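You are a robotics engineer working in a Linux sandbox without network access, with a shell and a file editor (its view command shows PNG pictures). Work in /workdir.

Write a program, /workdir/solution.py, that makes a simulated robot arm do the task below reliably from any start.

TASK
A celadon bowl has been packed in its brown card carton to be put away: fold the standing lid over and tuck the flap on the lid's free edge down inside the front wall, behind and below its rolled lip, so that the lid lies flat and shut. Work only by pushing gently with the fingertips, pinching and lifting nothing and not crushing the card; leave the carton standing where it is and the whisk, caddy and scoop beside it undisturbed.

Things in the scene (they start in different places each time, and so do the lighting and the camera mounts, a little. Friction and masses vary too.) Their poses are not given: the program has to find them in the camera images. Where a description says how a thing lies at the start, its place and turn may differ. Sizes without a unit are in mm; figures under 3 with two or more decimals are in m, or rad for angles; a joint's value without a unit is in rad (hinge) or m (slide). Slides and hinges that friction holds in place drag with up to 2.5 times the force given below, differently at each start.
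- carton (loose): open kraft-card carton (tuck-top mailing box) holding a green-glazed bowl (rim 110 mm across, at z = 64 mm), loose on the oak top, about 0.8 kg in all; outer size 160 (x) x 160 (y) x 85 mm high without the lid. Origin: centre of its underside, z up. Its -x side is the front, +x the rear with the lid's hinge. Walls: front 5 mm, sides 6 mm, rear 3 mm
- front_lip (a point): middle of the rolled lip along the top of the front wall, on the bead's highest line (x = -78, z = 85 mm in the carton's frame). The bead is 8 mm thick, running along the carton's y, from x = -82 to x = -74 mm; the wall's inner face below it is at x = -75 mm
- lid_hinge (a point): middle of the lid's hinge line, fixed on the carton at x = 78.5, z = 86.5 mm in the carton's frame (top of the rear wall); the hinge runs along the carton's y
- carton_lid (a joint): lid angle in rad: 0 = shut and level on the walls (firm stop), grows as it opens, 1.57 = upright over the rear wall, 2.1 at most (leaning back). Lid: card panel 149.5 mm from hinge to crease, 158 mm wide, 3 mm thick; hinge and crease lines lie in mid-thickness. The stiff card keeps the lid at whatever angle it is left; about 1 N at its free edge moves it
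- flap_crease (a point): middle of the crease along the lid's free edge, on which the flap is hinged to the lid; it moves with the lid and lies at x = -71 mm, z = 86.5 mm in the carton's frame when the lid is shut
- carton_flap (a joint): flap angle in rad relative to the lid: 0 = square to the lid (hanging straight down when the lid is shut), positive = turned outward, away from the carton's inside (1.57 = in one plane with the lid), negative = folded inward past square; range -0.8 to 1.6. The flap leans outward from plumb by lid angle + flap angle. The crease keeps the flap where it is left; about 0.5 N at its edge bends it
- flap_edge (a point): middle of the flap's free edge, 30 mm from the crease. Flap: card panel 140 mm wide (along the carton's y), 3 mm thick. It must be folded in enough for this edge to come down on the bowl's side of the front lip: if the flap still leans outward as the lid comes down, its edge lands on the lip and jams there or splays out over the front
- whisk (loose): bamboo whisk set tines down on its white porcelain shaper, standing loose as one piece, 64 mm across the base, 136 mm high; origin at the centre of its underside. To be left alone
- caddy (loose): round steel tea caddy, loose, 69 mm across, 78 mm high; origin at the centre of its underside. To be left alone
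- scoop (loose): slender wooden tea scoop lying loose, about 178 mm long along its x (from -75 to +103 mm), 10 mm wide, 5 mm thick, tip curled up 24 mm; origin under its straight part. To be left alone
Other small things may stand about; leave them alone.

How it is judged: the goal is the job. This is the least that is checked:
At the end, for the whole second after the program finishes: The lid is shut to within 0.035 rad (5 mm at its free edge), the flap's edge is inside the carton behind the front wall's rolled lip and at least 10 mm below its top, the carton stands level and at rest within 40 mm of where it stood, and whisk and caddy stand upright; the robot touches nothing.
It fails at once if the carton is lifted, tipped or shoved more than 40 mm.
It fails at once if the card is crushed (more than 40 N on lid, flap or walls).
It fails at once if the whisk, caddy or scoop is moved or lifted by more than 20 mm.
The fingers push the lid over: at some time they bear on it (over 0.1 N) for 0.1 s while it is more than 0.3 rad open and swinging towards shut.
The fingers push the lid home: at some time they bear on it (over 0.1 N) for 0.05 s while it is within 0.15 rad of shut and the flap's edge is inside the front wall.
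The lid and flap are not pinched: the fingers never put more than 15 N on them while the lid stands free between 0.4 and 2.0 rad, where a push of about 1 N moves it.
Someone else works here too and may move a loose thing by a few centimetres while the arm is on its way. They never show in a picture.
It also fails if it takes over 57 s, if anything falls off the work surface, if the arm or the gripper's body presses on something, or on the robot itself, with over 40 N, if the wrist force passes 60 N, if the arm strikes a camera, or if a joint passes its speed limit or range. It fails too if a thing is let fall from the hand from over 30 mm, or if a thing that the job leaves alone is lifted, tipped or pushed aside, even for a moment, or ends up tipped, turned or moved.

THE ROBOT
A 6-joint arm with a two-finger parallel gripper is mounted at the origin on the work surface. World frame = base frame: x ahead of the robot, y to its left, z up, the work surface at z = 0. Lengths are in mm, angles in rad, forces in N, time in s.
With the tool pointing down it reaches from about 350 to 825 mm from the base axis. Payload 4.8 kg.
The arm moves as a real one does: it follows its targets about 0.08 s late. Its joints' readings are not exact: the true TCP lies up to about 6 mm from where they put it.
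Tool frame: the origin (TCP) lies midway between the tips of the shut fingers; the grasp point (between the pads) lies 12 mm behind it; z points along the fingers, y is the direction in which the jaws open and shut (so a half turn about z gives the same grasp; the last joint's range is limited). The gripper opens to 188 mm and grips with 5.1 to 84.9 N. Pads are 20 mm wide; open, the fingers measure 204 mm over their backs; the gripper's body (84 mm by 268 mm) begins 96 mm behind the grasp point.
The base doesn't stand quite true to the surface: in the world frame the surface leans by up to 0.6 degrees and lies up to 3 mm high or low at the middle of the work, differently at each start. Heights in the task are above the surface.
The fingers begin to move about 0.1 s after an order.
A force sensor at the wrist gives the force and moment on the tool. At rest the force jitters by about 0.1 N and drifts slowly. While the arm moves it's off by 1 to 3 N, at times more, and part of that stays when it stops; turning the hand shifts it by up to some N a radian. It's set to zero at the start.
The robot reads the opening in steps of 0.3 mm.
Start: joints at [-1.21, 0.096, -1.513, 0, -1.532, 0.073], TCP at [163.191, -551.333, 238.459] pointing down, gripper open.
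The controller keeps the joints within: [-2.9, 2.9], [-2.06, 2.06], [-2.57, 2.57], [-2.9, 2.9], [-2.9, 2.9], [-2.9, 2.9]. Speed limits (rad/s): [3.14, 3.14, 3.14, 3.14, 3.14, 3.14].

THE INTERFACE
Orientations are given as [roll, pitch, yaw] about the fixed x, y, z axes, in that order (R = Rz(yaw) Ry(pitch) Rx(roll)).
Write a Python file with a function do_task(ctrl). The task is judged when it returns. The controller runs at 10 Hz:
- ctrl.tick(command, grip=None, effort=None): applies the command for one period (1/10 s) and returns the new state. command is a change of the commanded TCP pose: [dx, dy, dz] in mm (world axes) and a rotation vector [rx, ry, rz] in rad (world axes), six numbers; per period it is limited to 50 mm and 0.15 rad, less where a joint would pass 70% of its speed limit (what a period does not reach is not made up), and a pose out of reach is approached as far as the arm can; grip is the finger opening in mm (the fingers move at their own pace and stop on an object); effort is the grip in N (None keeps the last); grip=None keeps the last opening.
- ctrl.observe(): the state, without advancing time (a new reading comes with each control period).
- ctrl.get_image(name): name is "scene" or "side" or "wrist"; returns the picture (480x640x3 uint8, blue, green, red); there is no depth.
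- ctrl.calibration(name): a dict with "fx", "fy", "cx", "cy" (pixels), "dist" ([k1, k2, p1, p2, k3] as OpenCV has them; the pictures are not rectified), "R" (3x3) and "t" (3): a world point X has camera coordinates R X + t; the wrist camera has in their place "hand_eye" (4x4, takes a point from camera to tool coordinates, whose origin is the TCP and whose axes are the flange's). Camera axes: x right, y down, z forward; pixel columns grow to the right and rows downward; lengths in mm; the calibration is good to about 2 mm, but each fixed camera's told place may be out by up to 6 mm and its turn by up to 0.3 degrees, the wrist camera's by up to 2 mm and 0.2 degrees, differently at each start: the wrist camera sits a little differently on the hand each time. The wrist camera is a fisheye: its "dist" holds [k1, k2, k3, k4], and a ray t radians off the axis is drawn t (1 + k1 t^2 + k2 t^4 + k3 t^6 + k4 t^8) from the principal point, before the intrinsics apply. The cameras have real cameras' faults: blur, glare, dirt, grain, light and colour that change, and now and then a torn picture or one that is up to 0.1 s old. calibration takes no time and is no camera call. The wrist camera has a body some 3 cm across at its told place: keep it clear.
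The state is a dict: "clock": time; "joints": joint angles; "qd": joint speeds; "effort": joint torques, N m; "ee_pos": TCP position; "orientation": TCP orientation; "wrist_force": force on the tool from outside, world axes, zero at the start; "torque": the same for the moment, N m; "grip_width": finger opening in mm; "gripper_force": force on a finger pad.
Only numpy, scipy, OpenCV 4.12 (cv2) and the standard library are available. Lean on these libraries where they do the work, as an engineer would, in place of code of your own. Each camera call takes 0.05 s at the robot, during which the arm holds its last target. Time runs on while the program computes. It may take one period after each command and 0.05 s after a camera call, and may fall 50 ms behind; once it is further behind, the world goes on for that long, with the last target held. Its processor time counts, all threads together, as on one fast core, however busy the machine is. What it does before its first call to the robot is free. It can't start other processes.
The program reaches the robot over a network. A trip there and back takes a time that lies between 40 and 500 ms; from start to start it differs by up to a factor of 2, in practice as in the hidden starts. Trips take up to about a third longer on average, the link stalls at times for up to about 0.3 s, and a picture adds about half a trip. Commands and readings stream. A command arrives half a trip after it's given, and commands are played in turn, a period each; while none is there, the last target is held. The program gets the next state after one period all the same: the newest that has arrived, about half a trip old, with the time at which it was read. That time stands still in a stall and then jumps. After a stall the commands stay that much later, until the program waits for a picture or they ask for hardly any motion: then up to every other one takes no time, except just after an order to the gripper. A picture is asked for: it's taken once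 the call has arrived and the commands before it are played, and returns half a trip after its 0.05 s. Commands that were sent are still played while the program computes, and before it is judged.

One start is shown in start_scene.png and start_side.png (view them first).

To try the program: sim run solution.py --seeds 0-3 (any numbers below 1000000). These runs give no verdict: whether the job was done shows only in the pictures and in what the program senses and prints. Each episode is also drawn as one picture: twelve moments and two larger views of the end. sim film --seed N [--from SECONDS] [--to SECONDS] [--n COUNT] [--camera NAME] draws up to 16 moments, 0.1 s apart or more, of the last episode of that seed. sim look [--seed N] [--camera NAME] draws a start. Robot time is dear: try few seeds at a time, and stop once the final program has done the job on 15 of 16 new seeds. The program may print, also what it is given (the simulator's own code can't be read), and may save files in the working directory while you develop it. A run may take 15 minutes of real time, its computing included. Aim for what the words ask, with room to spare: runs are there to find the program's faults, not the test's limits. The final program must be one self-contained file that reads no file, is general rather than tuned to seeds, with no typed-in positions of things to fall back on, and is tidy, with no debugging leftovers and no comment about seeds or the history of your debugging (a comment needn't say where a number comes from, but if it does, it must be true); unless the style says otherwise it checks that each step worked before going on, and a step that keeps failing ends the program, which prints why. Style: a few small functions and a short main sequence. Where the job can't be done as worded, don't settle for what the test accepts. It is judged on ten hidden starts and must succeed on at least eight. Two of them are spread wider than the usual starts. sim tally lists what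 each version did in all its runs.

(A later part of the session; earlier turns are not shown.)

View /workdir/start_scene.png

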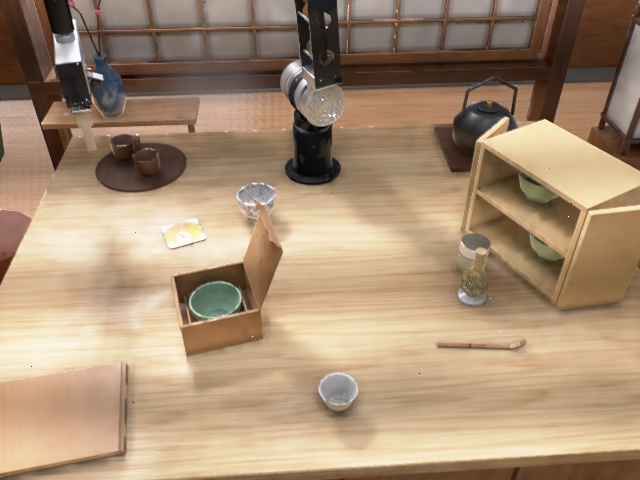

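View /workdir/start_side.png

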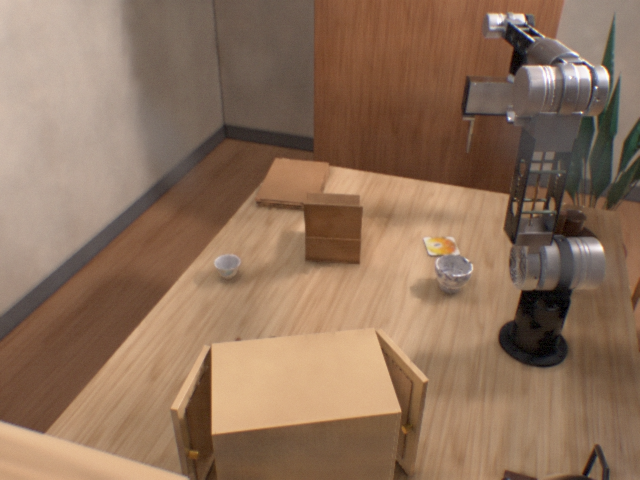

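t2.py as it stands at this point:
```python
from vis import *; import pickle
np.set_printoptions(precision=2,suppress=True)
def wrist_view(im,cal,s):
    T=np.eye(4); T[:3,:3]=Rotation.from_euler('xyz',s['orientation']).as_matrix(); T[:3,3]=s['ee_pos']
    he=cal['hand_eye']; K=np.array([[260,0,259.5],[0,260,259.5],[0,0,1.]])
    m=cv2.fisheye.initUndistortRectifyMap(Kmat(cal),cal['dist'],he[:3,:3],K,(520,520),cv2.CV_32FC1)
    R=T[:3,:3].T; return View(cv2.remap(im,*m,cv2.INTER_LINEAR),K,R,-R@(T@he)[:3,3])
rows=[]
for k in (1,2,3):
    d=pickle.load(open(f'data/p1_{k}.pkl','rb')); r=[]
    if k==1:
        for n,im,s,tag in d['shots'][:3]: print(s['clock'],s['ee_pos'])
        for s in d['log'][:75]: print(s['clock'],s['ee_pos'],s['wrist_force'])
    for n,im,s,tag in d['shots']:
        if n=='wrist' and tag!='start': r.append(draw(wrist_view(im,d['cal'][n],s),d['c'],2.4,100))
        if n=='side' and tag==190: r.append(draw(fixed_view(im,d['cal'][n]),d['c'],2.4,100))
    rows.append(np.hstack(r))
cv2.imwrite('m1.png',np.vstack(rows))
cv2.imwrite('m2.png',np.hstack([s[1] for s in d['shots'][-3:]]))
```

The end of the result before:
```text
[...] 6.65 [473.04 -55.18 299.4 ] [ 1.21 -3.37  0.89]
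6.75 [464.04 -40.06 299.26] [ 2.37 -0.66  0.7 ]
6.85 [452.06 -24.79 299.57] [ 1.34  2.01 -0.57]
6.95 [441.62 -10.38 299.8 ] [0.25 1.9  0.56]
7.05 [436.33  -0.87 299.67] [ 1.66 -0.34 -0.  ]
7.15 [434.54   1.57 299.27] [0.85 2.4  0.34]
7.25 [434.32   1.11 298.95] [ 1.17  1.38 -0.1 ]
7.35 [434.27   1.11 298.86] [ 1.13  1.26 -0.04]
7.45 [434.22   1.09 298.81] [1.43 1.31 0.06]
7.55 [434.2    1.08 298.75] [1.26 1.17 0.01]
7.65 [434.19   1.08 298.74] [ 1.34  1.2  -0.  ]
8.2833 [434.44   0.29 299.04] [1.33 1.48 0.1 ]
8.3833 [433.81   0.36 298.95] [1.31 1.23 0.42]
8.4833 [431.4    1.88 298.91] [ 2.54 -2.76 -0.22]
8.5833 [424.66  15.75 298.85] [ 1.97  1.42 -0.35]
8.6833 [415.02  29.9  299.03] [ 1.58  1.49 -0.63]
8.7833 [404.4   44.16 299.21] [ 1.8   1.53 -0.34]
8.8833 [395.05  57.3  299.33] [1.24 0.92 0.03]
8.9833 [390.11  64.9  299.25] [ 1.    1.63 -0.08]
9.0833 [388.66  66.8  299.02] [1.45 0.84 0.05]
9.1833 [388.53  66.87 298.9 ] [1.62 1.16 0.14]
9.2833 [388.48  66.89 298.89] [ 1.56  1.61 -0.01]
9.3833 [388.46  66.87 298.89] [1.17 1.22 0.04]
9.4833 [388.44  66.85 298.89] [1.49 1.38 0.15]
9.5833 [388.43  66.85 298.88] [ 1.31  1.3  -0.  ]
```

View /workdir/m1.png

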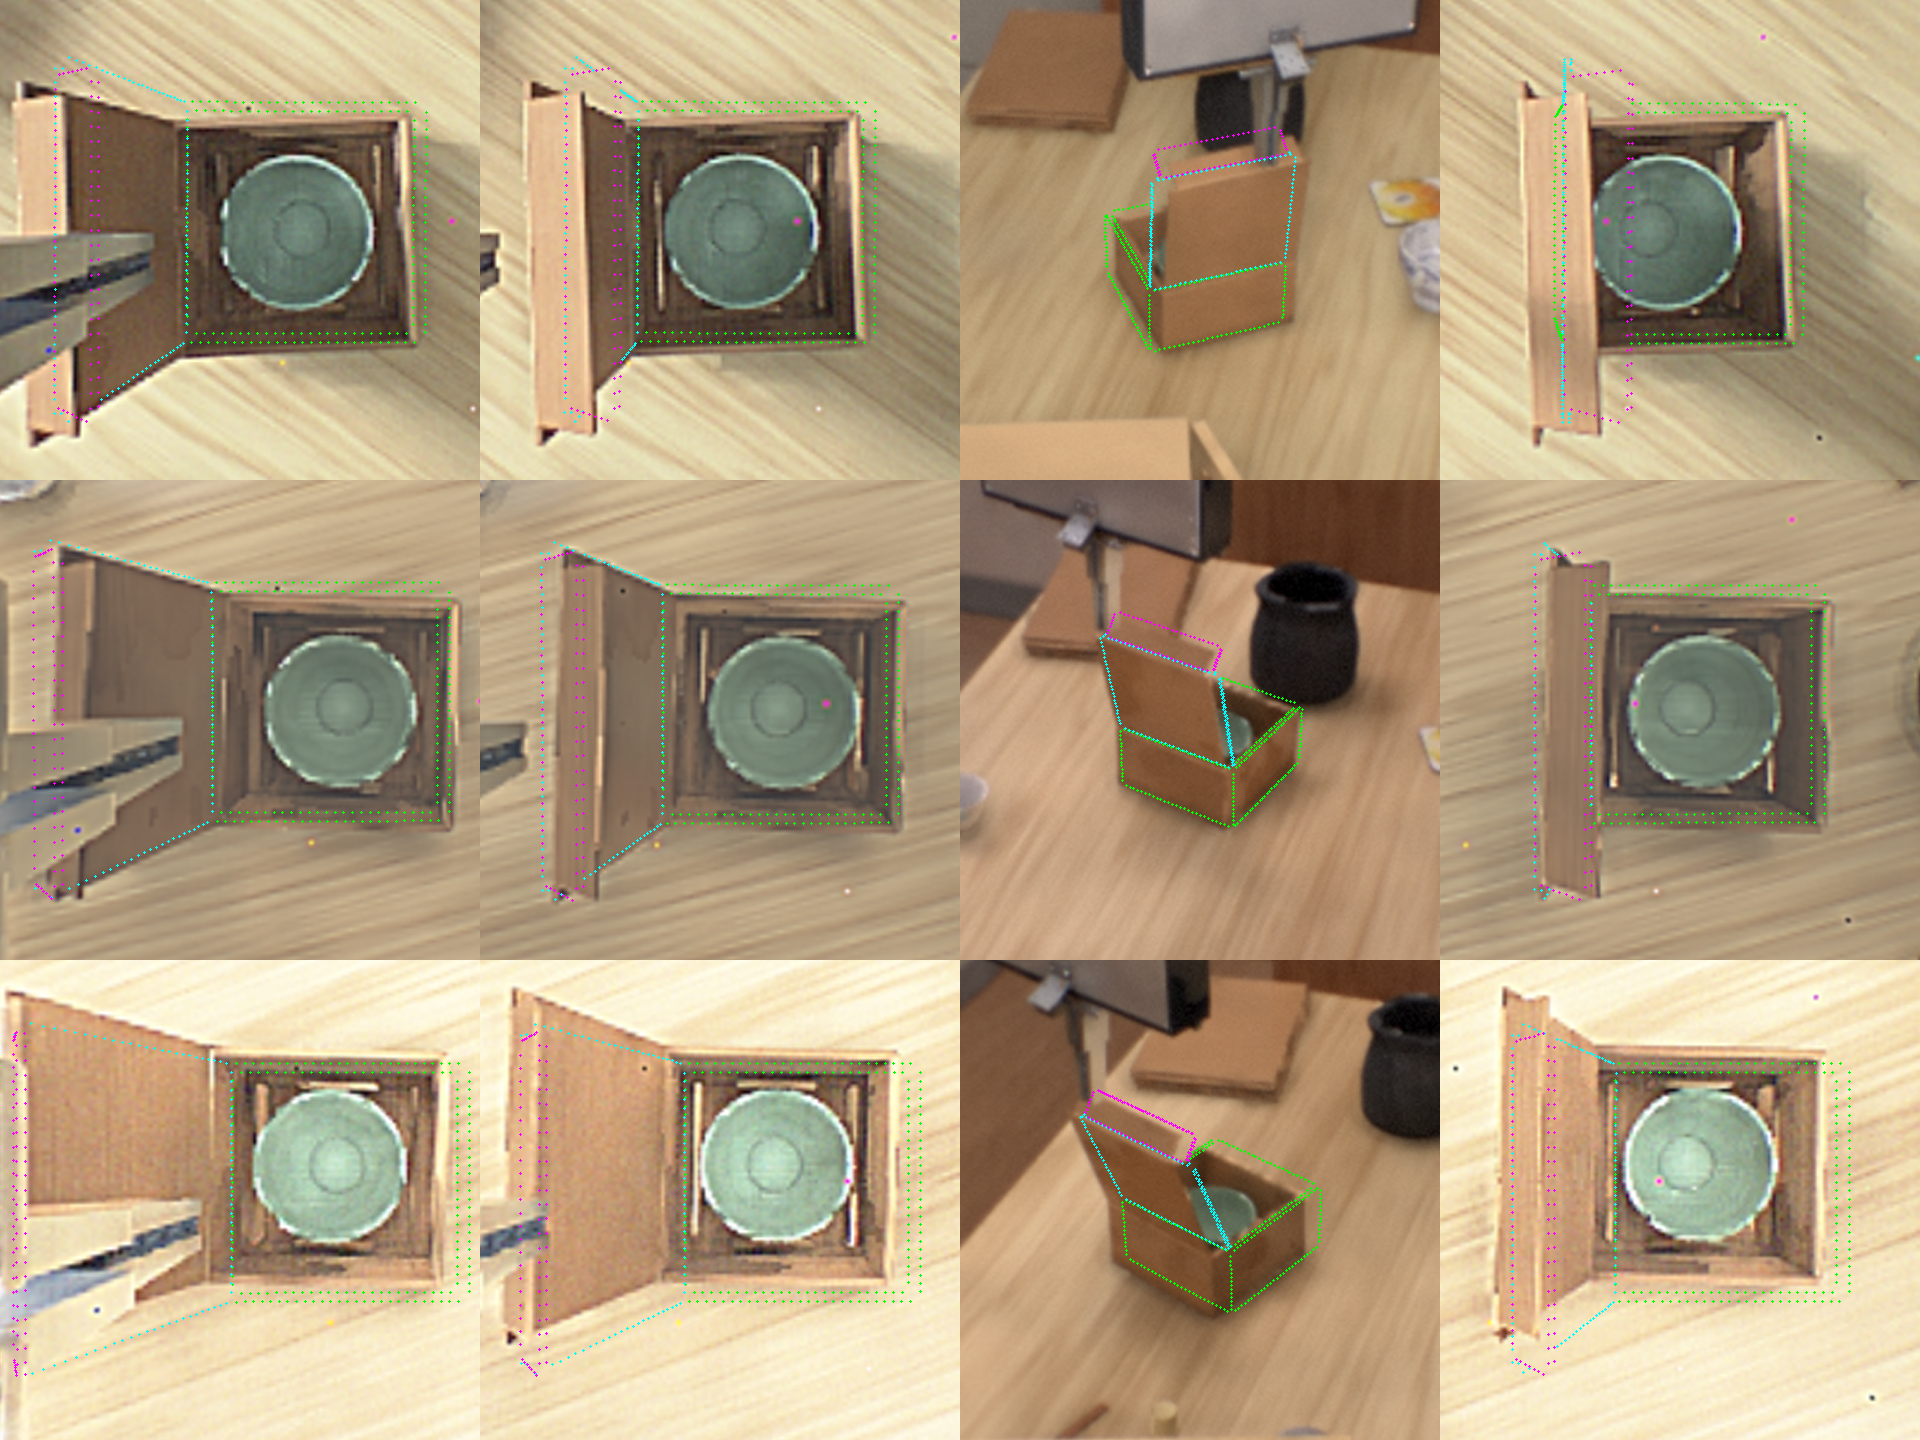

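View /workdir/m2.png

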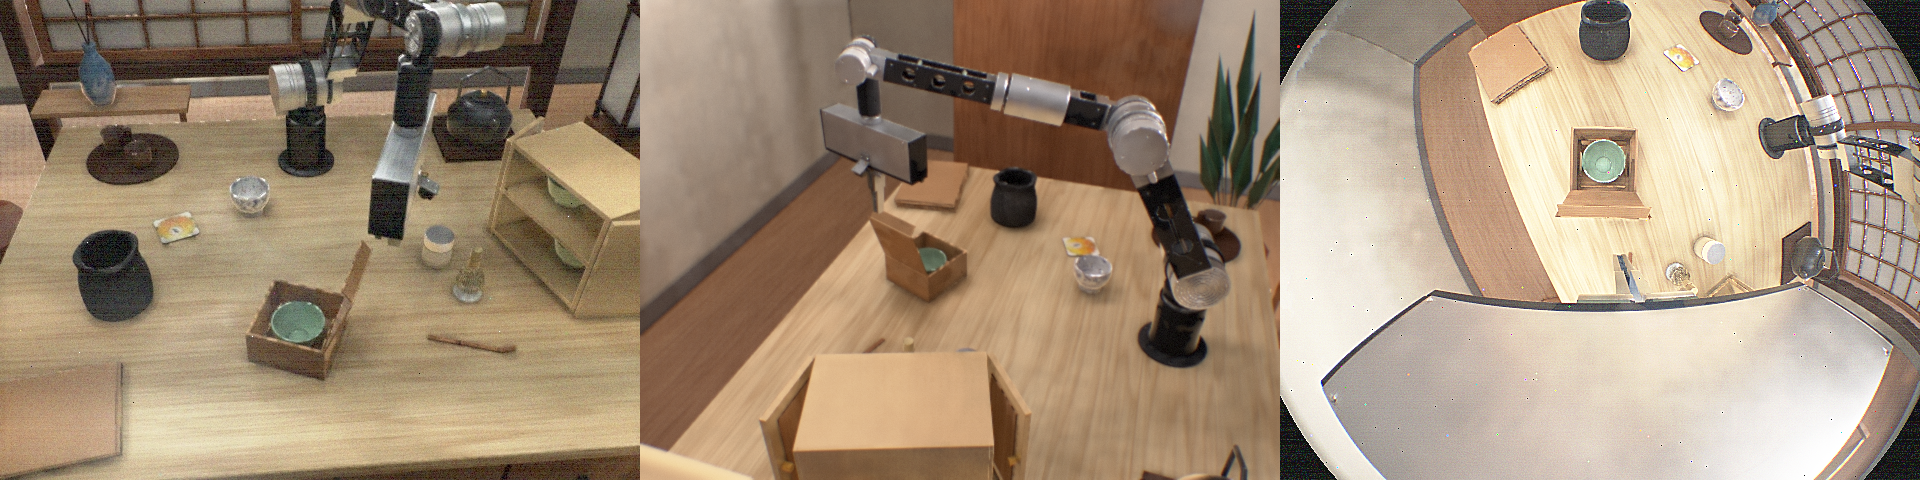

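```bash
cd /workdir; cat > solution.py <<'E'
"""Shut a tuck-top carton by pushing with the tips of the shut fingers.

The carton is found by fitting its edges to the three cameras' pictures.  The hand points
down throughout, with the wrist camera on the carton's front side.  It pushes the lid part
of the way over, folds the flap in past square and presses the lid home, and looks again
before and after each of these steps.  Lengths are in mm, angles in rad, forces in N.
"""
import cv2
import numpy as np
from scipy.optimize import least_squares
from scipy.spatial.transform import Rotation

# The carton, in its own frame.  Its state is an array with these entries.
X, Y, Z, YAW, LID, FLAP = range(6)
HALF_WIDTH, WALL_TOP, CARD = 80.0, 85.0, 3.0
HINGE = np.array([78.5, 0.0, 86.5])
LID_LENGTH, LID_WIDTH = 149.5, 158.0
FLAP_LENGTH, FLAP_WIDTH = 30.0, 140.0
BOWL_RADIUS, BOWL_TOP = 55.0, 64.0
REAR, ACROSS, UP = np.eye(3)

# Boxes that hide edges, as (part, lowest corner, highest corner), each in its part's frame.
BODY, LID_PANEL, FLAP_PANEL, HAND = range(4)
SOLIDS = [
    (BODY, (-80, -80, 0), (-75, 80, 81)),
    (BODY, (77, -80, 0), (80, 80, WALL_TOP)),
    (BODY, (-80, -80, 0), (80, -74, WALL_TOP)),
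    (BODY, (-80, 74, 0), (80, 80, WALL_TOP)),
    (LID_PANEL, (-LID_LENGTH, -LID_WIDTH / 2, -CARD / 2), (0, LID_WIDTH / 2, CARD / 2)),
    (FLAP_PANEL, (-FLAP_LENGTH, -FLAP_WIDTH / 2, -CARD / 2), (0, FLAP_WIDTH / 2, CARD / 2)),
    (HAND, (-14, -13, -110), (14, 13, 2)),
    (HAND, (-30, -140, -260), (28, 140, -105)),
]

TIP_HALF = 10.0          # half the fingertips' width along the carton's x
FOLDING_LID = 1.0        # lid angle at which the flap is folded
FLAP_AIM = -0.28         # the flap's edge then comes down midway between lip and bowl
FLAP_CLEARS = -0.14      # the edge clears the lip by about 3 mm
LID_SHUT = 0.03
TRIES = 3
PERIOD = 0.1


class StepFailed(Exception):
    """A step could not be done; the message says why."""


# ---------------------------------------------------------------- the carton's model

def frame(rotvec, origin):
    """The 4x4 transform of a turn and a shift."""
    matrix = np.eye(4)
    matrix[:3, :3], matrix[:3, 3] = cv2.Rodrigues(rotvec)[0], origin
    return matrix


def apply(matrix, points):
    return points @ matrix[:3, :3].T + matrix[:3, 3]


def changed(carton, entry, value):
    """A copy of the state with other values in some entries."""
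    carton = carton.copy()
    carton[entry] = value
    return carton


def part_frames(carton):
    """World frames of body, lid and flap.  A panel runs along its -x, outer face on +z."""
    body = frame(carton[YAW] * UP, carton[:3])
    lid = body @ frame(carton[LID] * ACROSS, HINGE)
    flap = lid @ frame((carton[FLAP] - np.pi / 2) * ACROSS, -LID_LENGTH * REAR)
    return np.array([body, lid, flap])


def rectangle(x0, x1, half_y, z):
    """The sides of a level rectangle, the one at x0 last."""
    corners = np.array([(x0, -half_y, z), (x1, -half_y, z), (x1, half_y, z), (x0, half_y, z)], float)
    return list(zip(corners, np.roll(corners, -1, axis=0)))


def edge_samples():
    """Points along the carton's edges: their places, directions, parts and edge numbers."""
    foot = rectangle(-HALF_WIDTH, HALF_WIDTH, HALF_WIDTH, 0)
    body = foot + [(corner, corner + WALL_TOP * UP) for corner, _ in foot]
    body += rectangle(-HALF_WIDTH, HALF_WIDTH, HALF_WIDTH, WALL_TOP)[:3]
    body += rectangle(-75, 77, 74, WALL_TOP)[:3] + rectangle(-82, -74, 74, 81)[1::2]
    lines = [(BODY, *line) for line in body]
    for z in (-CARD / 2, CARD / 2):
        lines += [(LID_PANEL, *line) for line in rectangle(-LID_LENGTH, 0, LID_WIDTH / 2, z)]
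        lines += [(FLAP_PANEL, *line) for line in rectangle(0, -FLAP_LENGTH, FLAP_WIDTH / 2, z)[:3]]
    samples = []
    for number, (part, start, end) in enumerate(lines):
        length = np.linalg.norm(end - start)
        for point in np.linspace(start, end, max(round(length / 7), 8))[1:-1]:
            samples.append((point, (end - start) / length, part, number))
    for angle in np.linspace(0, 2 * np.pi, 48, endpoint=False):
        spoke = np.array([np.cos(angle), np.sin(angle), 0])
        samples.append((BOWL_RADIUS * spoke + BOWL_TOP * UP, np.cross(UP, spoke), BODY, len(lines)))
    return [np.array(column) for column in zip(*samples)]


SAMPLE_PLACE, SAMPLE_DIRECTION, SAMPLE_PART, SAMPLE_EDGE = edge_samples()


def posed_samples(carton):
    """The edge samples' places and directions in the world."""
    frames = part_frames(carton)[SAMPLE_PART]
    turns = frames[:, :3, :3]
    return (np.einsum("nij,nj->ni", turns, SAMPLE_PLACE) + frames[:, :3, 3],
            np.einsum("nij,nj->ni", turns, SAMPLE_DIRECTION))


def in_sight(points, eye, frames):
    """Which of the points no solid hides from the eye."""
    seen = np.ones(len(points), bool)
    inverses = np.linalg.inv(frames)
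    for part, low, high in SOLIDS:
        start = apply(inverses[part], points).T.copy()
        ray = apply(inverses[part], eye)[:, None] - start + 1e-9
        near = (np.add(low, 0.2)[:, None] - start) / ray
        far = (np.add(high, -0.2)[:, None] - start) / ray
        enter, leave = np.minimum(near, far).max(axis=0), np.maximum(near, far).min(axis=0)
        seen &= np.maximum(enter, 0) > np.minimum(leave, 1)
    return seen


# ---------------------------------------------------------------- seeing

class View:
    """A rectified picture and its edges.

    `offset` is where this camera has the carton on the table, relative to the state: it
    takes up the cameras' calibration errors.
    """

    def __init__(self, picture, calibration, hand):
        c = calibration
        lens = np.array([[c["fx"], 0, c["cx"]], [0, c["fy"], c["cy"]], [0, 0, 1]])
        distortion = np.asarray(c["dist"], float)
        if "hand_eye" in c:  # redrawn as from a pinhole camera that looks along the fingers
            mount = np.asarray(c["hand_eye"], float)
            self.lens = np.array([[260, 0, 239.5], [0, 260, 239.5], [0, 0, 1]])
            maps = cv2.fisheye.initUndistortRectifyMap(
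                lens, distortion, mount[:3, :3], self.lens, (480, 480), cv2.CV_32FC1)
            self.picture = cv2.remap(picture, *maps, cv2.INTER_LINEAR)
            self.turn, self.eye = hand[:3, :3].T, apply(hand, mount[:3, 3])
        else:
            self.lens, self.picture = lens, cv2.undistort(picture, lens, distortion)
            self.turn = np.asarray(c["R"], float)
            self.eye = -self.turn.T @ c["t"]
        self.hand, self.offset = hand, np.zeros(3)
        self.edges = edge_field(self.picture)

    def project(self, points):
        rays = (points + self.offset - self.eye) @ (self.lens @ self.turn).T
        return rays[:, :2] / rays[:, 2:]

    def point_at_height(self, pixel, height):
        ray = np.linalg.solve(self.lens @ self.turn, [*pixel, 1])
        return self.eye + ray * (height - self.eye[2]) / ray[2]

    def outline(self, carton):
        """The visible edge samples: their numbers, world places, pixels and picture normals."""
        points, directions = posed_samples(carton)
        seen = np.flatnonzero(in_sight(points, self.eye, [*part_frames(carton), self.hand]))
        pixels = self.project(points[seen])
        along = self.project(points[seen] + directions[seen]) - pixels
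        normals = along[:, ::-1] * [1, -1] / np.linalg.norm(along, axis=1, keepdims=True)
        return seen, points[seen], pixels, normals

    def strength(self, pixels, normals):
        """How clearly (-1 to 1) an edge with the given normal runs through each pixel."""
        field = cv2.remap(self.edges, pixels.astype(np.float32), None, cv2.INTER_LINEAR)
        nx, ny = normals.T.astype(np.float32)
        return field[..., 0] * (nx * nx - ny * ny) + field[..., 1] * (2 * nx * ny)

    def match(self, carton, reach, step):
        """The outline's best score within `reach` on the table, and the shift that gives it."""
        _, points, pixels, normals = self.outline(carton)
        steps = np.arange(-reach, reach + 1, step)
        shifts = np.stack(np.meshgrid(steps, steps), axis=-1).reshape(-1, 2)
        slopes = np.array([(self.project(points + axis) - pixels).ravel() for axis in (REAR, ACROSS)])
        moved = (pixels.ravel() + shifts @ slopes).reshape(len(shifts), -1, 2)
        scores = (self.strength(moved, normals) - 0.2).sum(axis=1)
        return scores.max(), np.append(shifts[scores.argmax()], 0)

    def snap(self, carton, spread):
        """Pair samples with edges about `spread` pixels away: numbers, pixels, normals, weights."""
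        seen, _, pixels, normals = self.outline(carton)
        steps = np.linspace(-2 * spread, 2 * spread, 41)
        profiles = self.strength(pixels + steps[:, None, None] * normals, normals)
        neighbours = (SAMPLE_EDGE[seen] == SAMPLE_EDGE[seen, None]) & (abs(seen - seen[:, None]) <= 2)
        profiles = cv2.GaussianBlur(profiles @ (neighbours / neighbours.sum(axis=0)), (1, 0), 0, sigmaY=4 / spread)
        peaks = np.zeros_like(profiles)
        peaks[1:-1] = profiles[1:-1] * (profiles[1:-1] > np.maximum(profiles[:-2], profiles[2:]))
        peaks *= np.exp(-0.5 * (steps / spread) ** 2)[:, None]
        return seen, pixels + steps[peaks.argmax(axis=0), None] * normals, normals, peaks.max(axis=0)


def edge_field(picture):
    """Edges of brightness and hue, as vectors at twice their normal's angle, of length 0 to 1."""
    logs = np.log(cv2.GaussianBlur(picture.astype(np.float32), (0, 0), 0.8) + 40)
    mix = np.array([[1 / 3, 1 / 3, 1 / 3], [1.4, 0, -1.4], [-0.8, 1.6, -0.8]])
    brightness, *hues = cv2.split(cv2.transform(logs, mix))
    channels = [brightness] + [cv2.GaussianBlur(hue, (0, 0), 0.8) for hue in hues]
    gx = np.array([cv2.Sobel(channel, -1, 1, 0, scale=1 / 8) for channel in channels])
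    gy = np.array([cv2.Sobel(channel, -1, 0, 1, scale=1 / 8) for channel in channels])
    xx, yy, xy = (gx * gx).sum(axis=0), (gy * gy).sum(axis=0), (gx * gy).sum(axis=0)
    size = np.sqrt(xx + yy) + 1e-6
    return np.dstack([xx - yy, 2 * xy]) / (size * (size + 0.04))[..., None]


def best_of(views, candidates, reach=0, step=4):
    """The candidate state that the views support best; their offsets follow it."""
    matches = [[view.match(carton, reach, step) for view in views] for carton in candidates]
    best = int(np.argmax([sum(score for score, _ in match) for match in matches]))
    for view, (_, shift) in zip(views, matches[best]):
        view.offset = view.offset + shift
    return candidates[best]


def scan(views, carton, entry, values, reach=0, step=4):
    return best_of(views, [changed(carton, entry, value) for value in values], reach, step)


def refine(views, carton, spread):
    """Fit the state to the nearest edges.  The first view alone says where the carton stands."""
    anchor = views[0].offset
    carton = changed(carton, [X, Y, Z], carton[:3] + anchor)
    for view in views:
        view.offset = view.offset - anchor
    pairs = [view.snap(carton, spread) for view in views]

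    def slips(change):
        return np.pad(change[6:].reshape(-1, 2), ((1, 0), (0, 1)))

    def misses(change):
        points, _ = posed_samples(carton + change[:6])
        rows = [change / scale * 0.3]
        for view, slip, (seen, pixels, normals, weights) in zip(views, slips(change), pairs):
            rows.append(((view.project(points[seen] + slip) - pixels) * normals).sum(axis=1) * weights)
        return np.concatenate(rows)

    scale = np.array([3, 3, 3, 0.03, 0.03, 0.15] + [3, 3] * (len(views) - 1))
    change = least_squares(misses, np.zeros(len(scale)), x_scale=scale, loss="soft_l1",
                           f_scale=0.3, max_nfev=6).x
    for view, slip in zip(views, slips(change)):
        view.offset = view.offset + slip
    return carton + change[:6]


def fit(views, guess, lids):
    """The carton's state, given a rough one and the lid angles to consider."""
    flaps = np.arange(-0.8, 1.61, 0.08)
    carton = scan(views[:1], guess, YAW, guess[YAW] + np.linspace(-0.36, 0.36, 13), reach=64)
    for view in views[1:]:
        view.offset = views[0].offset
    carton = scan(views, carton, LID, lids, reach=21, step=3)
    for spreads in ((2.5, 1.5), (1.5, 1.0, 1.0)):
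        carton = scan(views, carton, FLAP, flaps)
        for spread in spreads:
            carton = refine(views, carton, spread)
    return carton


def support(view, carton):
    """The share of the visible outline that lies on edges in the picture."""
    return np.mean(view.snap(carton, 1.0)[3] > 0.25)


def find_bowl(view):
    """Where the middle of the largest blue-green patch within the arm's reach is, or None."""
    blue, green, red = cv2.split(np.log(cv2.GaussianBlur(view.picture, (0, 0), 2) + np.float32(10)))
    glaze = (green - red > np.median(green - red) + 0.27) & (green > blue - 0.05)
    _, _, stats, middles = cv2.connectedComponentsWithStats(glaze.astype(np.uint8))
    areas = stats[1:, cv2.CC_STAT_AREA]
    for patch in np.argsort(-areas):
        place = view.point_at_height(middles[patch + 1], BOWL_TOP)
        if areas[patch] > 150 and 250 < np.hypot(*place[:2]) < 950:
            return place
    return None


def search(views, bowl):
    """The carton's rough state, at any turn, around the bowl."""
    upright = np.array([bowl[0], bowl[1], 0, 0, 1.8, 0.5])
    square = scan(views[:1], upright, YAW, np.arange(0, 2 * np.pi, 0.07), reach=24)
    views[1].offset = views[0].offset
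    turns = [changed(square, [YAW, LID], [square[YAW] + quarter * np.pi / 2 + slant, lid])
             for quarter in range(4) for slant in (-0.06, 0, 0.06) for lid in np.arange(1.2, 2.11, 0.09)]
    carton = best_of(views, turns, reach=20)
    carton = scan(views, carton, FLAP, np.arange(-0.4, 1.61, 0.1))
    return refine(views, carton, 2.5)
E
cat > dev.py <<'E'
from solution import *
import pickle,time
np.set_printoptions(precision=3,suppress=True,linewidth=170)
def hand(s): return frame(Rotation.from_euler('xyz',s['orientation']).as_rotvec(),s['ee_pos'])
def draw(v,c,size=480,half=None):
    seen,_,p,n=v.outline(c); half=half or max(np.ptp(p,axis=0))/2+12; z=size/2/half; m=(p.min(0)+p.max(0))/2-half
    M=np.array([[z,0,-m[0]*z],[0,z,-m[1]*z]],float)
    im=cv2.warpAffine(v.picture,M,(size,size),flags=cv2.INTER_CUBIC)
    for q,k in zip(p,SAMPLE_PART[seen]): cv2.circle(im,tuple(np.round((q-m)*z).astype(int)),1,[(0,255,0),(255,255,0),(255,0,255)][k],-1)
    return im
E
cat > t3.py <<'E'
from dev import *
rows=[]
for k in (1,2,3):
    d=pickle.load(open(f'data/p1_{k}.pkl','rb'))
    V=lambda i:View(d['shots'][i][1],d['cal'][d['shots'][i][0]],hand(d['shots'][i][2]))
    t=time.process_time(); v=[V(0),V(1)]; c0=search(v,find_bowl(v[0])); print(c0,np.array([support(w,c0) for w in v]),v[1].offset,time.process_time()-t)
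    r=[]
    for i in (3,6,9):
        t=time.process_time(); v=[V(i+2),V(i),V(i+1)]; c=fit(v,c0,c0[LID]+np.arange(-.2,.21,.05)); print('  ',c,np.array([support(w,c) for w in v]),v[1].offset,v[2].offset,time.process_time()-t)
        r.append(draw(v[0],c))
    r.append(draw(v[1],c)); rows.append(np.hstack(r))
cv2.imwrite('m1.png',np.vstack(rows))
E
OMP_NUM_THREADS=1 python3 t3.py
```

View /workdir/m1.png

```text
[486.977 -87.502  -6.372   2.219   1.721   0.339] [0.895 0.774] [ 1.11  -6.637  0.   ] 0.810965304
   [486.138 -87.288  -6.492   2.215   1.718   0.356] [0.836 0.921 0.744] [1.316 0.109 0.   ] [ 1.392 -6.416  0.   ] 0.588024171
   [486.852 -87.574  -5.402   2.216   1.714   0.369] [0.814 0.911 0.741] [1.649 0.529 0.   ] [ 0.428 -4.773  0.   ] 0.6117781529999999
   [487.715 -87.857  -5.22    2.216   1.713   0.375] [0.896 0.913 0.742] [1.105 0.725 0.   ] [-0.723 -3.954  0.   ] 0.6228308980000001
[ 568.348 -187.531   -7.69     1.269    1.811    0.376] [0.799 0.677] [15.72  -3.116  0.   ] 0.8440135069999997
   [ 568.681 -190.993   -7.495    1.271    1.804    0.515] [0.888 0.82  0.674] [0.226 3.29  0.   ] [14.963  1.961  0.   ] 0.6079077760000002
   [ 569.372 -190.99    -5.985    1.273    1.81     0.505] [0.93  0.797 0.674] [0.837 3.195 0.   ] [13.598  3.221  0.   ] 0.6089628099999995
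   [ 569.902 -191.023   -5.164    1.274    1.809    0.469] [0.812 0.806 0.703] [1.16  3.476 0.   ] [12.874  4.533  0.   ] 0.5490656830000002
[648.809 -57.283  -3.254   1.189   1.894   0.598] [0.768 0.731] [10.199  2.842  0.   ] 0.7937792610000001
   [660.747 -56.34   -5.343   1.191   1.89    0.679] [0.898 0.76  0.704] [-13.845  -1.495   0.   ] [-0.57  -0.721  0.   ] 0.535146116
   [661.291 -56.927  -3.333   1.192   1.896   0.472] [0.855 0.753 0.737] [-12.487  -0.554   0.   ] [-1.581  1.716  0.   ] 0.5497571240000001
   [661.677 -57.422  -3.509   1.196   1.891   0.626] [0.865 0.781 0.699] [-12.87   -0.388   0.   ] [-2.152  2.471  0.   ] 0.648302021000001
```

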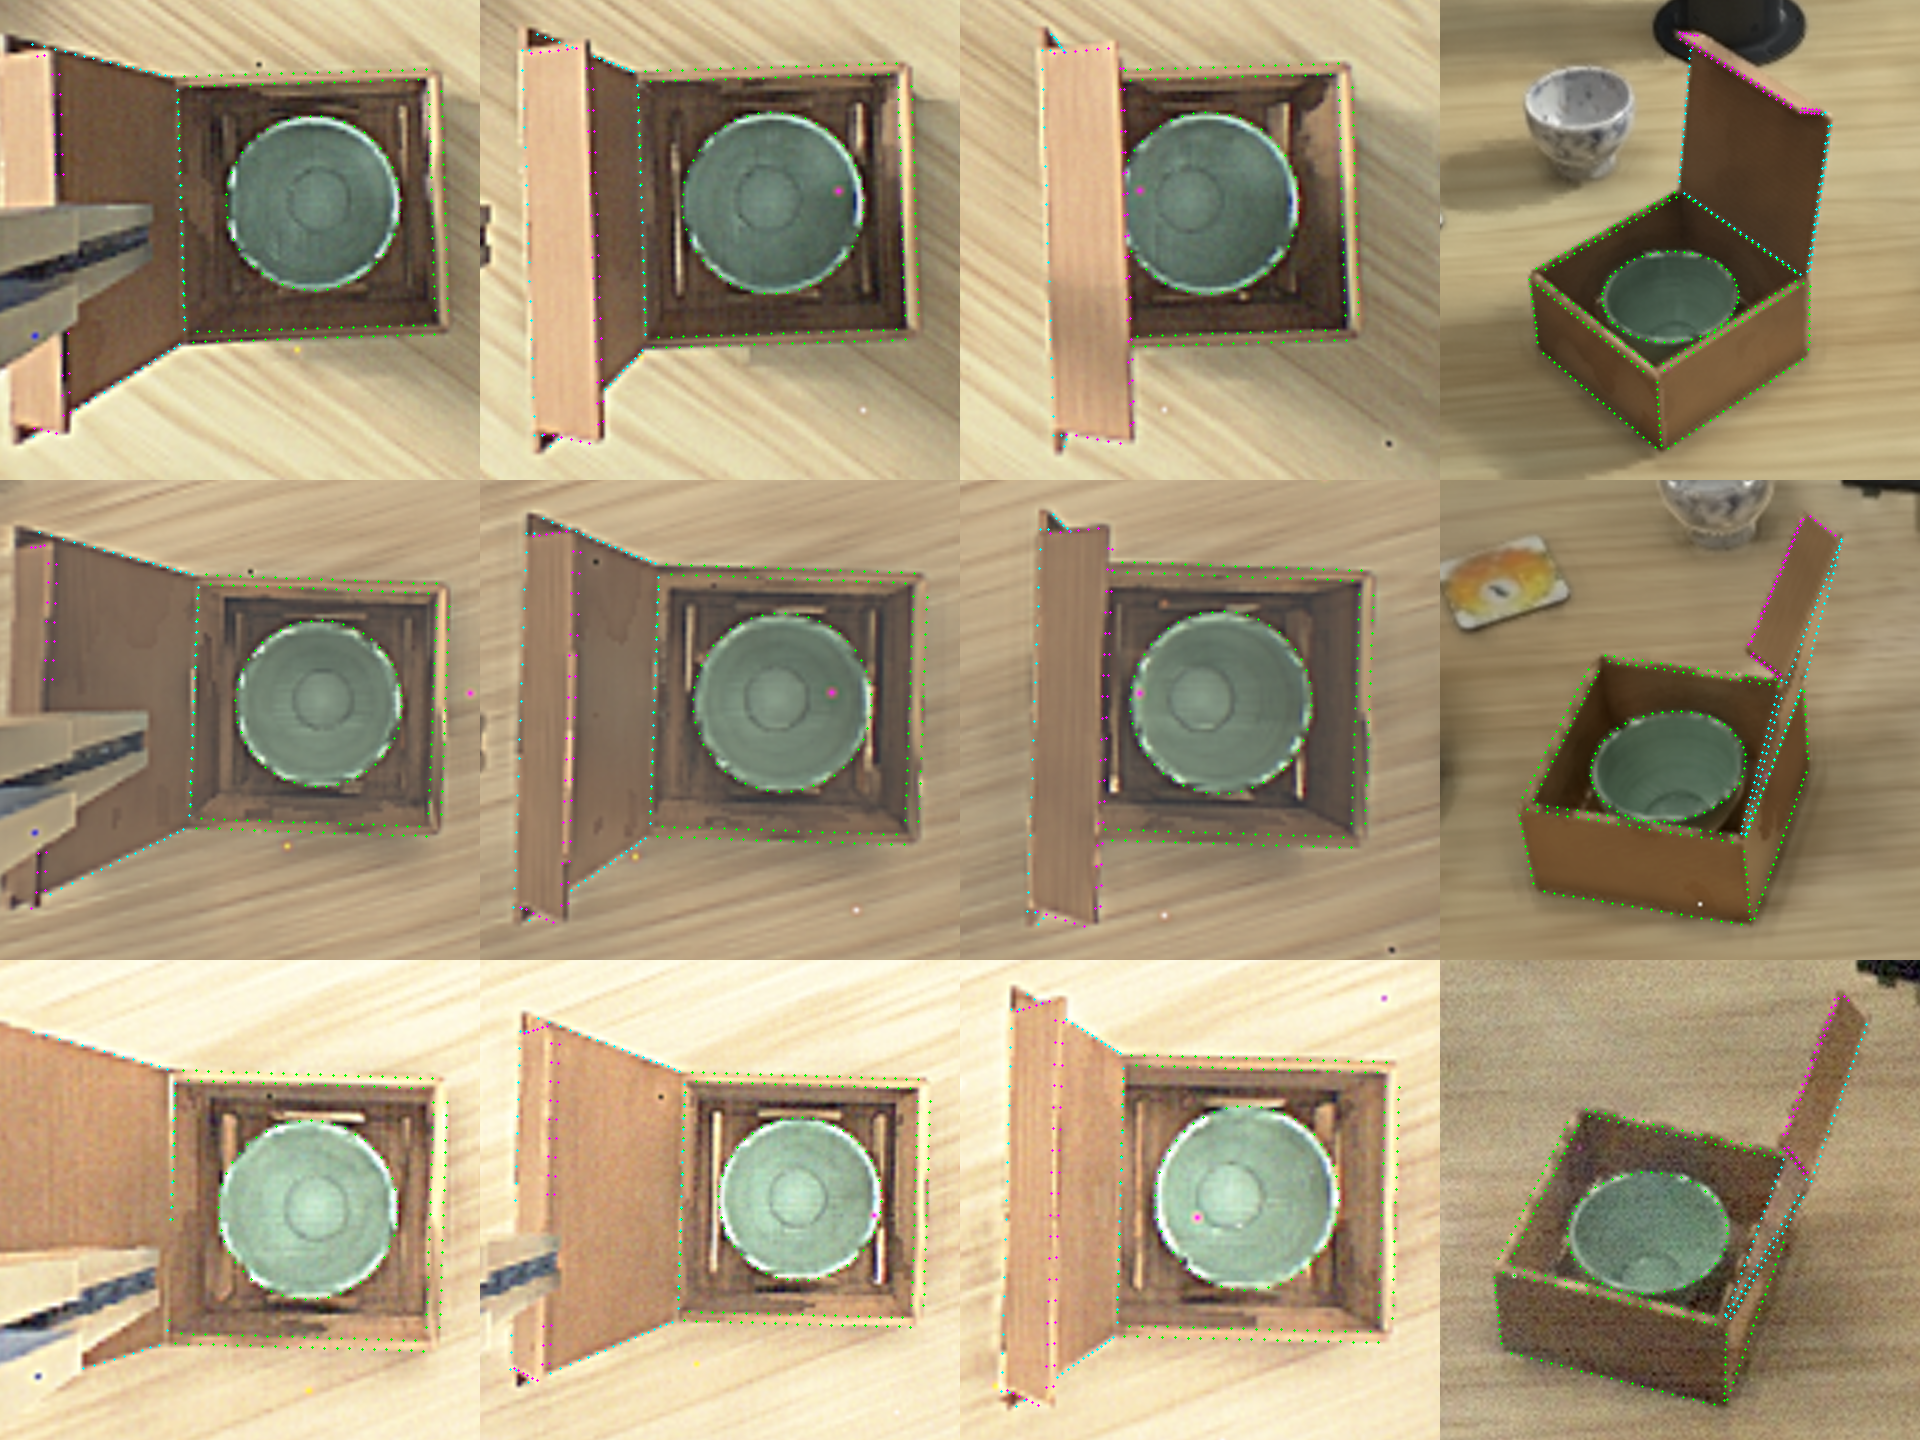

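```bash
cd /workdir; tail -5 solution.py; python3 - <<'E'
s=open('solution.py').read()
s=s.replace("np.pad(change[6:].reshape(-1, 2), ((1, 0), (0, 1)))","np.vstack([np.zeros(3), change[6:].reshape(-1, 3)])").replace("+ [3, 3] * (len","+ [3, 3, 3] * (len")
s=s.replace("""    logs = np.log(cv2.GaussianBlur(picture.astype(np.float32), (0, 0), 0.8) + 40)
""","""    smooth = cv2.GaussianBlur(picture.astype(np.float32), (0, 0), 0.8)
""").replace("cv2.transform(logs, mix)","cv2.transform(smooth, mix)").replace("""    return np.dstack([xx - yy, 2 * xy]) / (size * (size + 0.04))[..., None]""","""    faint = 0.04 * (cv2.blur(brightness, (31, 31)) + 40)
    return np.dstack([xx - yy, 2 * xy]) / (size * (size + faint))[..., None]""")
s+='''

# ---------------------------------------------------------------- the robot

class Robot:
    """The arm and its cameras.  `place` and `turn` are the commanded pose of the TCP."""

    def __init__(self, ctrl):
        self.ctrl = ctrl
        self.state = ctrl.tick(np.zeros(6), grip=0, effort=10)
        self.take_pose_from_reading()

    def reading(self):
        return np.array(self.state["ee_pos"], float), Rotation.from_euler("xyz", self.state["orientation"])

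    def take_pose_from_reading(self):
        self.place, self.turn = self.reading()

    def rest(self, periods):
        """Hold still; returns the wrist force at the end."""
        for _ in range(periods):
            self.state = self.ctrl.tick(np.zeros(6))
        return np.array(self.state["wrist_force"])

    def follow(self, points, speed, turn=None, limit=np.inf):
        """Move smoothly through the points at a mean speed.  False if a force above `limit` stopped it."""
        path = np.vstack([self.place, *points])
        lengths = np.append(0, np.cumsum(np.linalg.norm(np.diff(path, axis=0), axis=1)))
        swing = np.zeros(3) if turn is None else (turn * self.turn.inv()).as_rotvec()
        duration = max(lengths[-1] / speed, np.linalg.norm(swing) / 0.6) + 0.3
        shares = (1 - np.cos(np.linspace(0, np.pi, round(duration / PERIOD) + 1))) / 2
        unloaded = np.array(self.state["wrist_force"])
        for share, gain in zip(shares[1:], np.diff(shares)):
            place = np.array([np.interp(share * lengths[-1], lengths, column) for column in path.T])
            self.state = self.ctrl.tick(np.append(place - self.place, gain * swing))
            self.place, self.turn = place, Rotation.from_rotvec(gain * swing) * self.turn
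            if np.linalg.norm(self.state["wrist_force"] - unloaded) > limit:
                return False
        return True

    def views(self, *cameras):
        views = []
        for name in cameras:
            picture = self.ctrl.get_image(name)
            self.state = self.ctrl.observe()
            place, turn = self.reading()
            views.append(View(picture, self.ctrl.calibration(name), frame(turn.as_rotvec(), place)))
        return views


def find_carton(robot):
    """The carton's rough state, from the fixed cameras."""
    for _ in range(TRIES):
        views = robot.views("scene", "side")
        bowl = find_bowl(views[0])
        if bowl is not None:
            carton = search(views, bowl)
            if support(views[0], carton) > 0.5:
                return carton
    raise StepFailed("no open carton with a green bowl is in sight")


def look(robot, guess):
    """The carton's state as the hand has it.  A carton that has moved must be seen there twice."""
    robot.rest(3)
    for _ in range(TRIES + 1):
        views = robot.views("side", "scene", "wrist")[::-1]
        carton = fit(views, guess, np.arange(0, 2.11, 0.06))
        if support(views[0], carton) > 0.5:
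            if np.linalg.norm(carton[:3] - guess[:3]) < 20:
                return carton
            guess = carton
    raise StepFailed("the wrist camera cannot make out the carton")


# ---------------------------------------------------------------- the job

def facing(carton):
    """The hand's turn: pointing down, the wrist camera on the carton's front side."""
    return Rotation.from_euler("xyz", [np.pi, 0, carton[YAW] + np.pi])


def rearward(carton):
    return part_frames(carton)[BODY, :3, 0]


def on_panel(carton, part, distance, gap=0.0):
    """The point `gap` off a panel's outer face, `distance` from the line it turns about."""
    return apply(part_frames(carton)[part], np.array([-distance, 0, CARD / 2 + gap]))


def tip_on_lid(carton, lid, distance, gap=0.0):
    """The TCP that puts the fingertips' front corner on the lid, were it at this angle."""
    return on_panel(changed(carton, LID, lid), LID_PANEL, distance, gap) + TIP_HALF * rearward(carton)


def clear_height(carton, margin):
    """A height at which the fingertips pass over lid and flap."""
    return max(on_panel(carton, FLAP_PANEL, distance)[Z] for distance in (0, FLAP_LENGTH)) + margin


def go_over(robot, carton, goal, margin=22.0):
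    """Go to the goal by way of a height that clears the carton."""
    height = max(clear_height(carton, margin), goal[Z])
    path = [changed(robot.place, Z, max(height, robot.place[Z])), changed(goal, Z, height), goal]
    robot.follow(path, 120, facing(carton))


def approach(robot, carton):
    """Bring the hand over the carton, well above the highest that the lid can reach."""
    height = HINGE[Z] + LID_LENGTH + FLAP_LENGTH + 35
    robot.follow([changed(robot.place, Z, height)], 150)
    goal = changed(carton[:3] + 140 * rearward(carton), Z, height)
    robot.follow([goal], 250, facing(carton))
    robot.rest(6)
    robot.take_pose_from_reading()
    return look(robot, carton)


def view_from_above(robot, carton):
    """Lift the fingertips clear and look, with the wrist camera just in front of the flap."""
    goal = on_panel(carton, LID_PANEL, LID_LENGTH) + 48 * rearward(carton)
    go_over(robot, carton, changed(goal, Z, clear_height(carton, 22)))
    return look(robot, carton)


def push_lid_over(robot, carton):
    """Swing the lid to the folding angle from behind.

    The fingertips slide a little towards the hinge as they go, so that their friction
    presses the carton onto the table and does not help to tip it.
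    """
    go_over(robot, carton, tip_on_lid(carton, carton[LID], 137) + 55 * rearward(carton))
    carton = look(robot, carton)
    robot.follow([tip_on_lid(carton, carton[LID], 137) + 16 * rearward(carton)], 100, facing(carton))
    arc = [tip_on_lid(carton, *stage) for stage in np.linspace((carton[LID], 137), (FOLDING_LID, 122), 15)]
    robot.follow(arc, 55, limit=9)
    robot.follow([robot.place + 10 * (rearward(carton) + UP)], 80)
    return view_from_above(robot, changed(carton, LID, FOLDING_LID))


def fold_flap(robot, carton, aim):
    """Swing the flap in about its crease, with the fingertips' rear corner near its edge."""
    def tip(flap):
        return on_panel(changed(carton, FLAP, flap), FLAP_PANEL, 22) - TIP_HALF * rearward(carton)

    go_over(robot, carton, changed(tip(carton[FLAP]), Z, clear_height(carton, 10)))
    robot.follow([tip(flap) for flap in np.linspace(carton[FLAP], aim, 12)], 22, limit=9)
    robot.rest(3)
    robot.follow([robot.place + 8 * (UP - rearward(carton))], 60)
    return view_from_above(robot, changed(carton, FLAP, aim))


def press_lid_home(robot, carton):
    """Swing the lid down until the flap is inside, then feel for the lid's stop."""
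    go_over(robot, carton, tip_on_lid(carton, carton[LID], 130, gap=12))
    arc = [tip_on_lid(carton, *stage) for stage in np.linspace((carton[LID], 130), (0.07, 126), 15)]
    unloaded = robot.rest(3)
    if robot.follow(arc, 45, limit=9):
        robot.rest(3)
        for _ in range(40):
            robot.state = robot.ctrl.tick([0, 0, -0.5, 0, 0, 0])
            robot.place = robot.place - 0.5 * UP
            if robot.state["wrist_force"][Z] - unloaded[Z] > 7:
                break
    robot.follow([robot.place + 25 * UP], 80)
    return view_from_above(robot, changed(carton, LID, 0))


def do_task(ctrl):
    robot = Robot(ctrl)
    carton = approach(robot, find_carton(robot))
    carton = push_lid_over(robot, carton)
    carton = fold_flap(robot, carton, FLAP_AIM)
    if carton[FLAP] < -0.08:
        carton = press_lid_home(robot, carton)
'''
open('solution.py','w').write(s)
E
cat > hook.py <<'E'


# ---- development recorder
import pickle as _pk, os as _os
_task, _fit = do_task, fit
def do_task(ctrl):
    global fit
    np.set_printoptions(precision=3, suppress=True, linewidth=170)
    out = {'cal': {n: ctrl.calibration(n) for n in ("scene", "side", "wrist")}, 'shots': [], 'log': [], 'fits': []}
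    class C:
        calibration, observe = staticmethod(ctrl.calibration), staticmethod(ctrl.observe)
        def tick(s, c, **k):
            st = ctrl.tick(c, **k); out['log'].append((np.array(c, float), st)); return st
        def get_image(s, n):
            im = ctrl.get_image(n); out['shots'].append((n, im, ctrl.observe())); return im
    def fit(views, guess, *a):
        c = _fit(views, guess, *a); out['fits'].append((len(out['shots']), guess, c))
        print('fit t=%.1f' % ctrl.observe()['clock'], c, np.array([support(v, c) for v in views])); return c
    try: _task(C())
    finally:
        name = 'data/r_%s_%06d.pkl' % (_TAG, abs(out['cal']['scene']['t'][0]) * 1000); print(name); _pk.dump(out, open(name, 'wb'))
E
cat > go.sh <<'E'
#!/bin/bash
# usage: go.sh tag seeds
cd /workdir; (cat solution.py hook.py; echo "_TAG='$1'") > devrun.py; sim run devrun.py --seeds $2 | tee data/out_$1.txt
E
chmod +x go.sh; OMP_NUM_THREADS=1 python3 t3.py; ./go.sh a 1
```

```text
    turns = [changed(square, [YAW, LID], [square[YAW] + quarter * np.pi / 2 + slant, lid])
             for quarter in range(4) for slant in (-0.06, 0, 0.06) for lid in np.arange(1.2, 2.11, 0.09)]
    carton = best_of(views, turns, reach=20)
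    carton = scan(views, carton, FLAP, np.arange(-0.4, 1.61, 0.1))
    return refine(views, carton, 2.5)
[489.84  -87.498  -3.681   2.22    1.72    0.33 ] [0.855 0.764] [-2.439 -4.113 -1.125] 0.960816186
   [486.201 -87.222  -4.597   2.216   1.709   0.379] [0.878 0.884 0.754] [ 2.805  0.123 -0.41 ] [ 1.207 -6.65  -3.39 ] 0.6582071619999998
   [486.836 -87.216  -3.063   2.218   1.707   0.387] [0.811 0.875 0.758] [ 3.567  0.244 -0.495] [ 0.845 -7.286 -5.478] 0.6920606139999999
   [487.168 -86.759  -1.853   2.218   1.705   0.433] [0.891 0.865 0.76 ] [ 2.362 -0.271 -2.64 ] [ 0.88  -9.794 -8.817] 0.5888976390000003
[ 571.728 -187.301   -4.276    1.269    1.809    0.359] [0.799 0.667] [11.631 -0.858 -2.061] 0.8702424410000003
   [ 568.718 -191.112   -5.923    1.271    1.801    0.534] [0.874 0.808 0.723] [2.781 3.676 1.001] [16.233 -1.845 -5.418] 0.6448099029999996
   [ 569.417 -190.973   -4.571    1.274    1.806    0.519] [0.907 0.801 0.688] [ 1.704  3.295 -0.682] [14.612  0.676 -4.532] 0.707716756
   [ 570.021 -190.624   -3.317    1.275    1.805    0.494] [0.812 0.796 0.686] [ 1.072  3.012 -2.039] [14.327 -0.316 -5.97 ] 0.640140787
[654.75  -57.404   3.779   1.19    1.889   0.591] [0.762 0.707] [  8.884  -6.207 -14.322] 0.8307591709999995
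   [660.774 -56.487  -4.385   1.192   1.886   0.637] [0.931 0.792 0.677] [-4.039 -1.    11.07 ] [  4.854 -11.278  -9.283] 0.5839665629999988
   [661.382 -56.778  -2.373   1.192   1.891   0.479] [0.848 0.77  0.742] [-3.25  -0.778 11.002] [  5.18  -12.932 -11.887] 0.6853963479999994
   [661.837 -57.179  -2.404   1.196   1.889   0.615] [0.852 0.801 0.73 ] [-4.921 -0.594  9.248] [  4.458 -12.145 -11.646] 0.6696482509999999
seed 1: ran (29.91 s, 2.21 s of it while the program computed)
  peaks (forces smoothed over 0.04 s; joint_speed as a share of its limit): {'wrist_N': 9.06, 'joint_speed': 0.29}
  printed:
    fit t=6.2 [486.866 -86.999  -2.142   2.218   1.703   0.433] [0.731 0.862 0.768]
    fit t=8.5 [486.979 -86.6    -3.03    2.218   1.708   0.399] [0.843 0.878 0.705]
    fit t=13.8 [487.022 -86.991  -3.966   2.222   1.009   0.349] [0.907 0.834 0.792]
    fit t=19.7 [486.94  -87.3    -4.081   2.221   0.997  -0.286] [0.879 0.832 0.826]
    fit t=28.6 [487.003 -88.329  -3.758   2.226   0.002  -0.036] [0.696 0.958 0.868]
    data/r_a_066041.pkl
seed 1 drawn, picture: /workdir/pics/film_5_1.png
1 run
```

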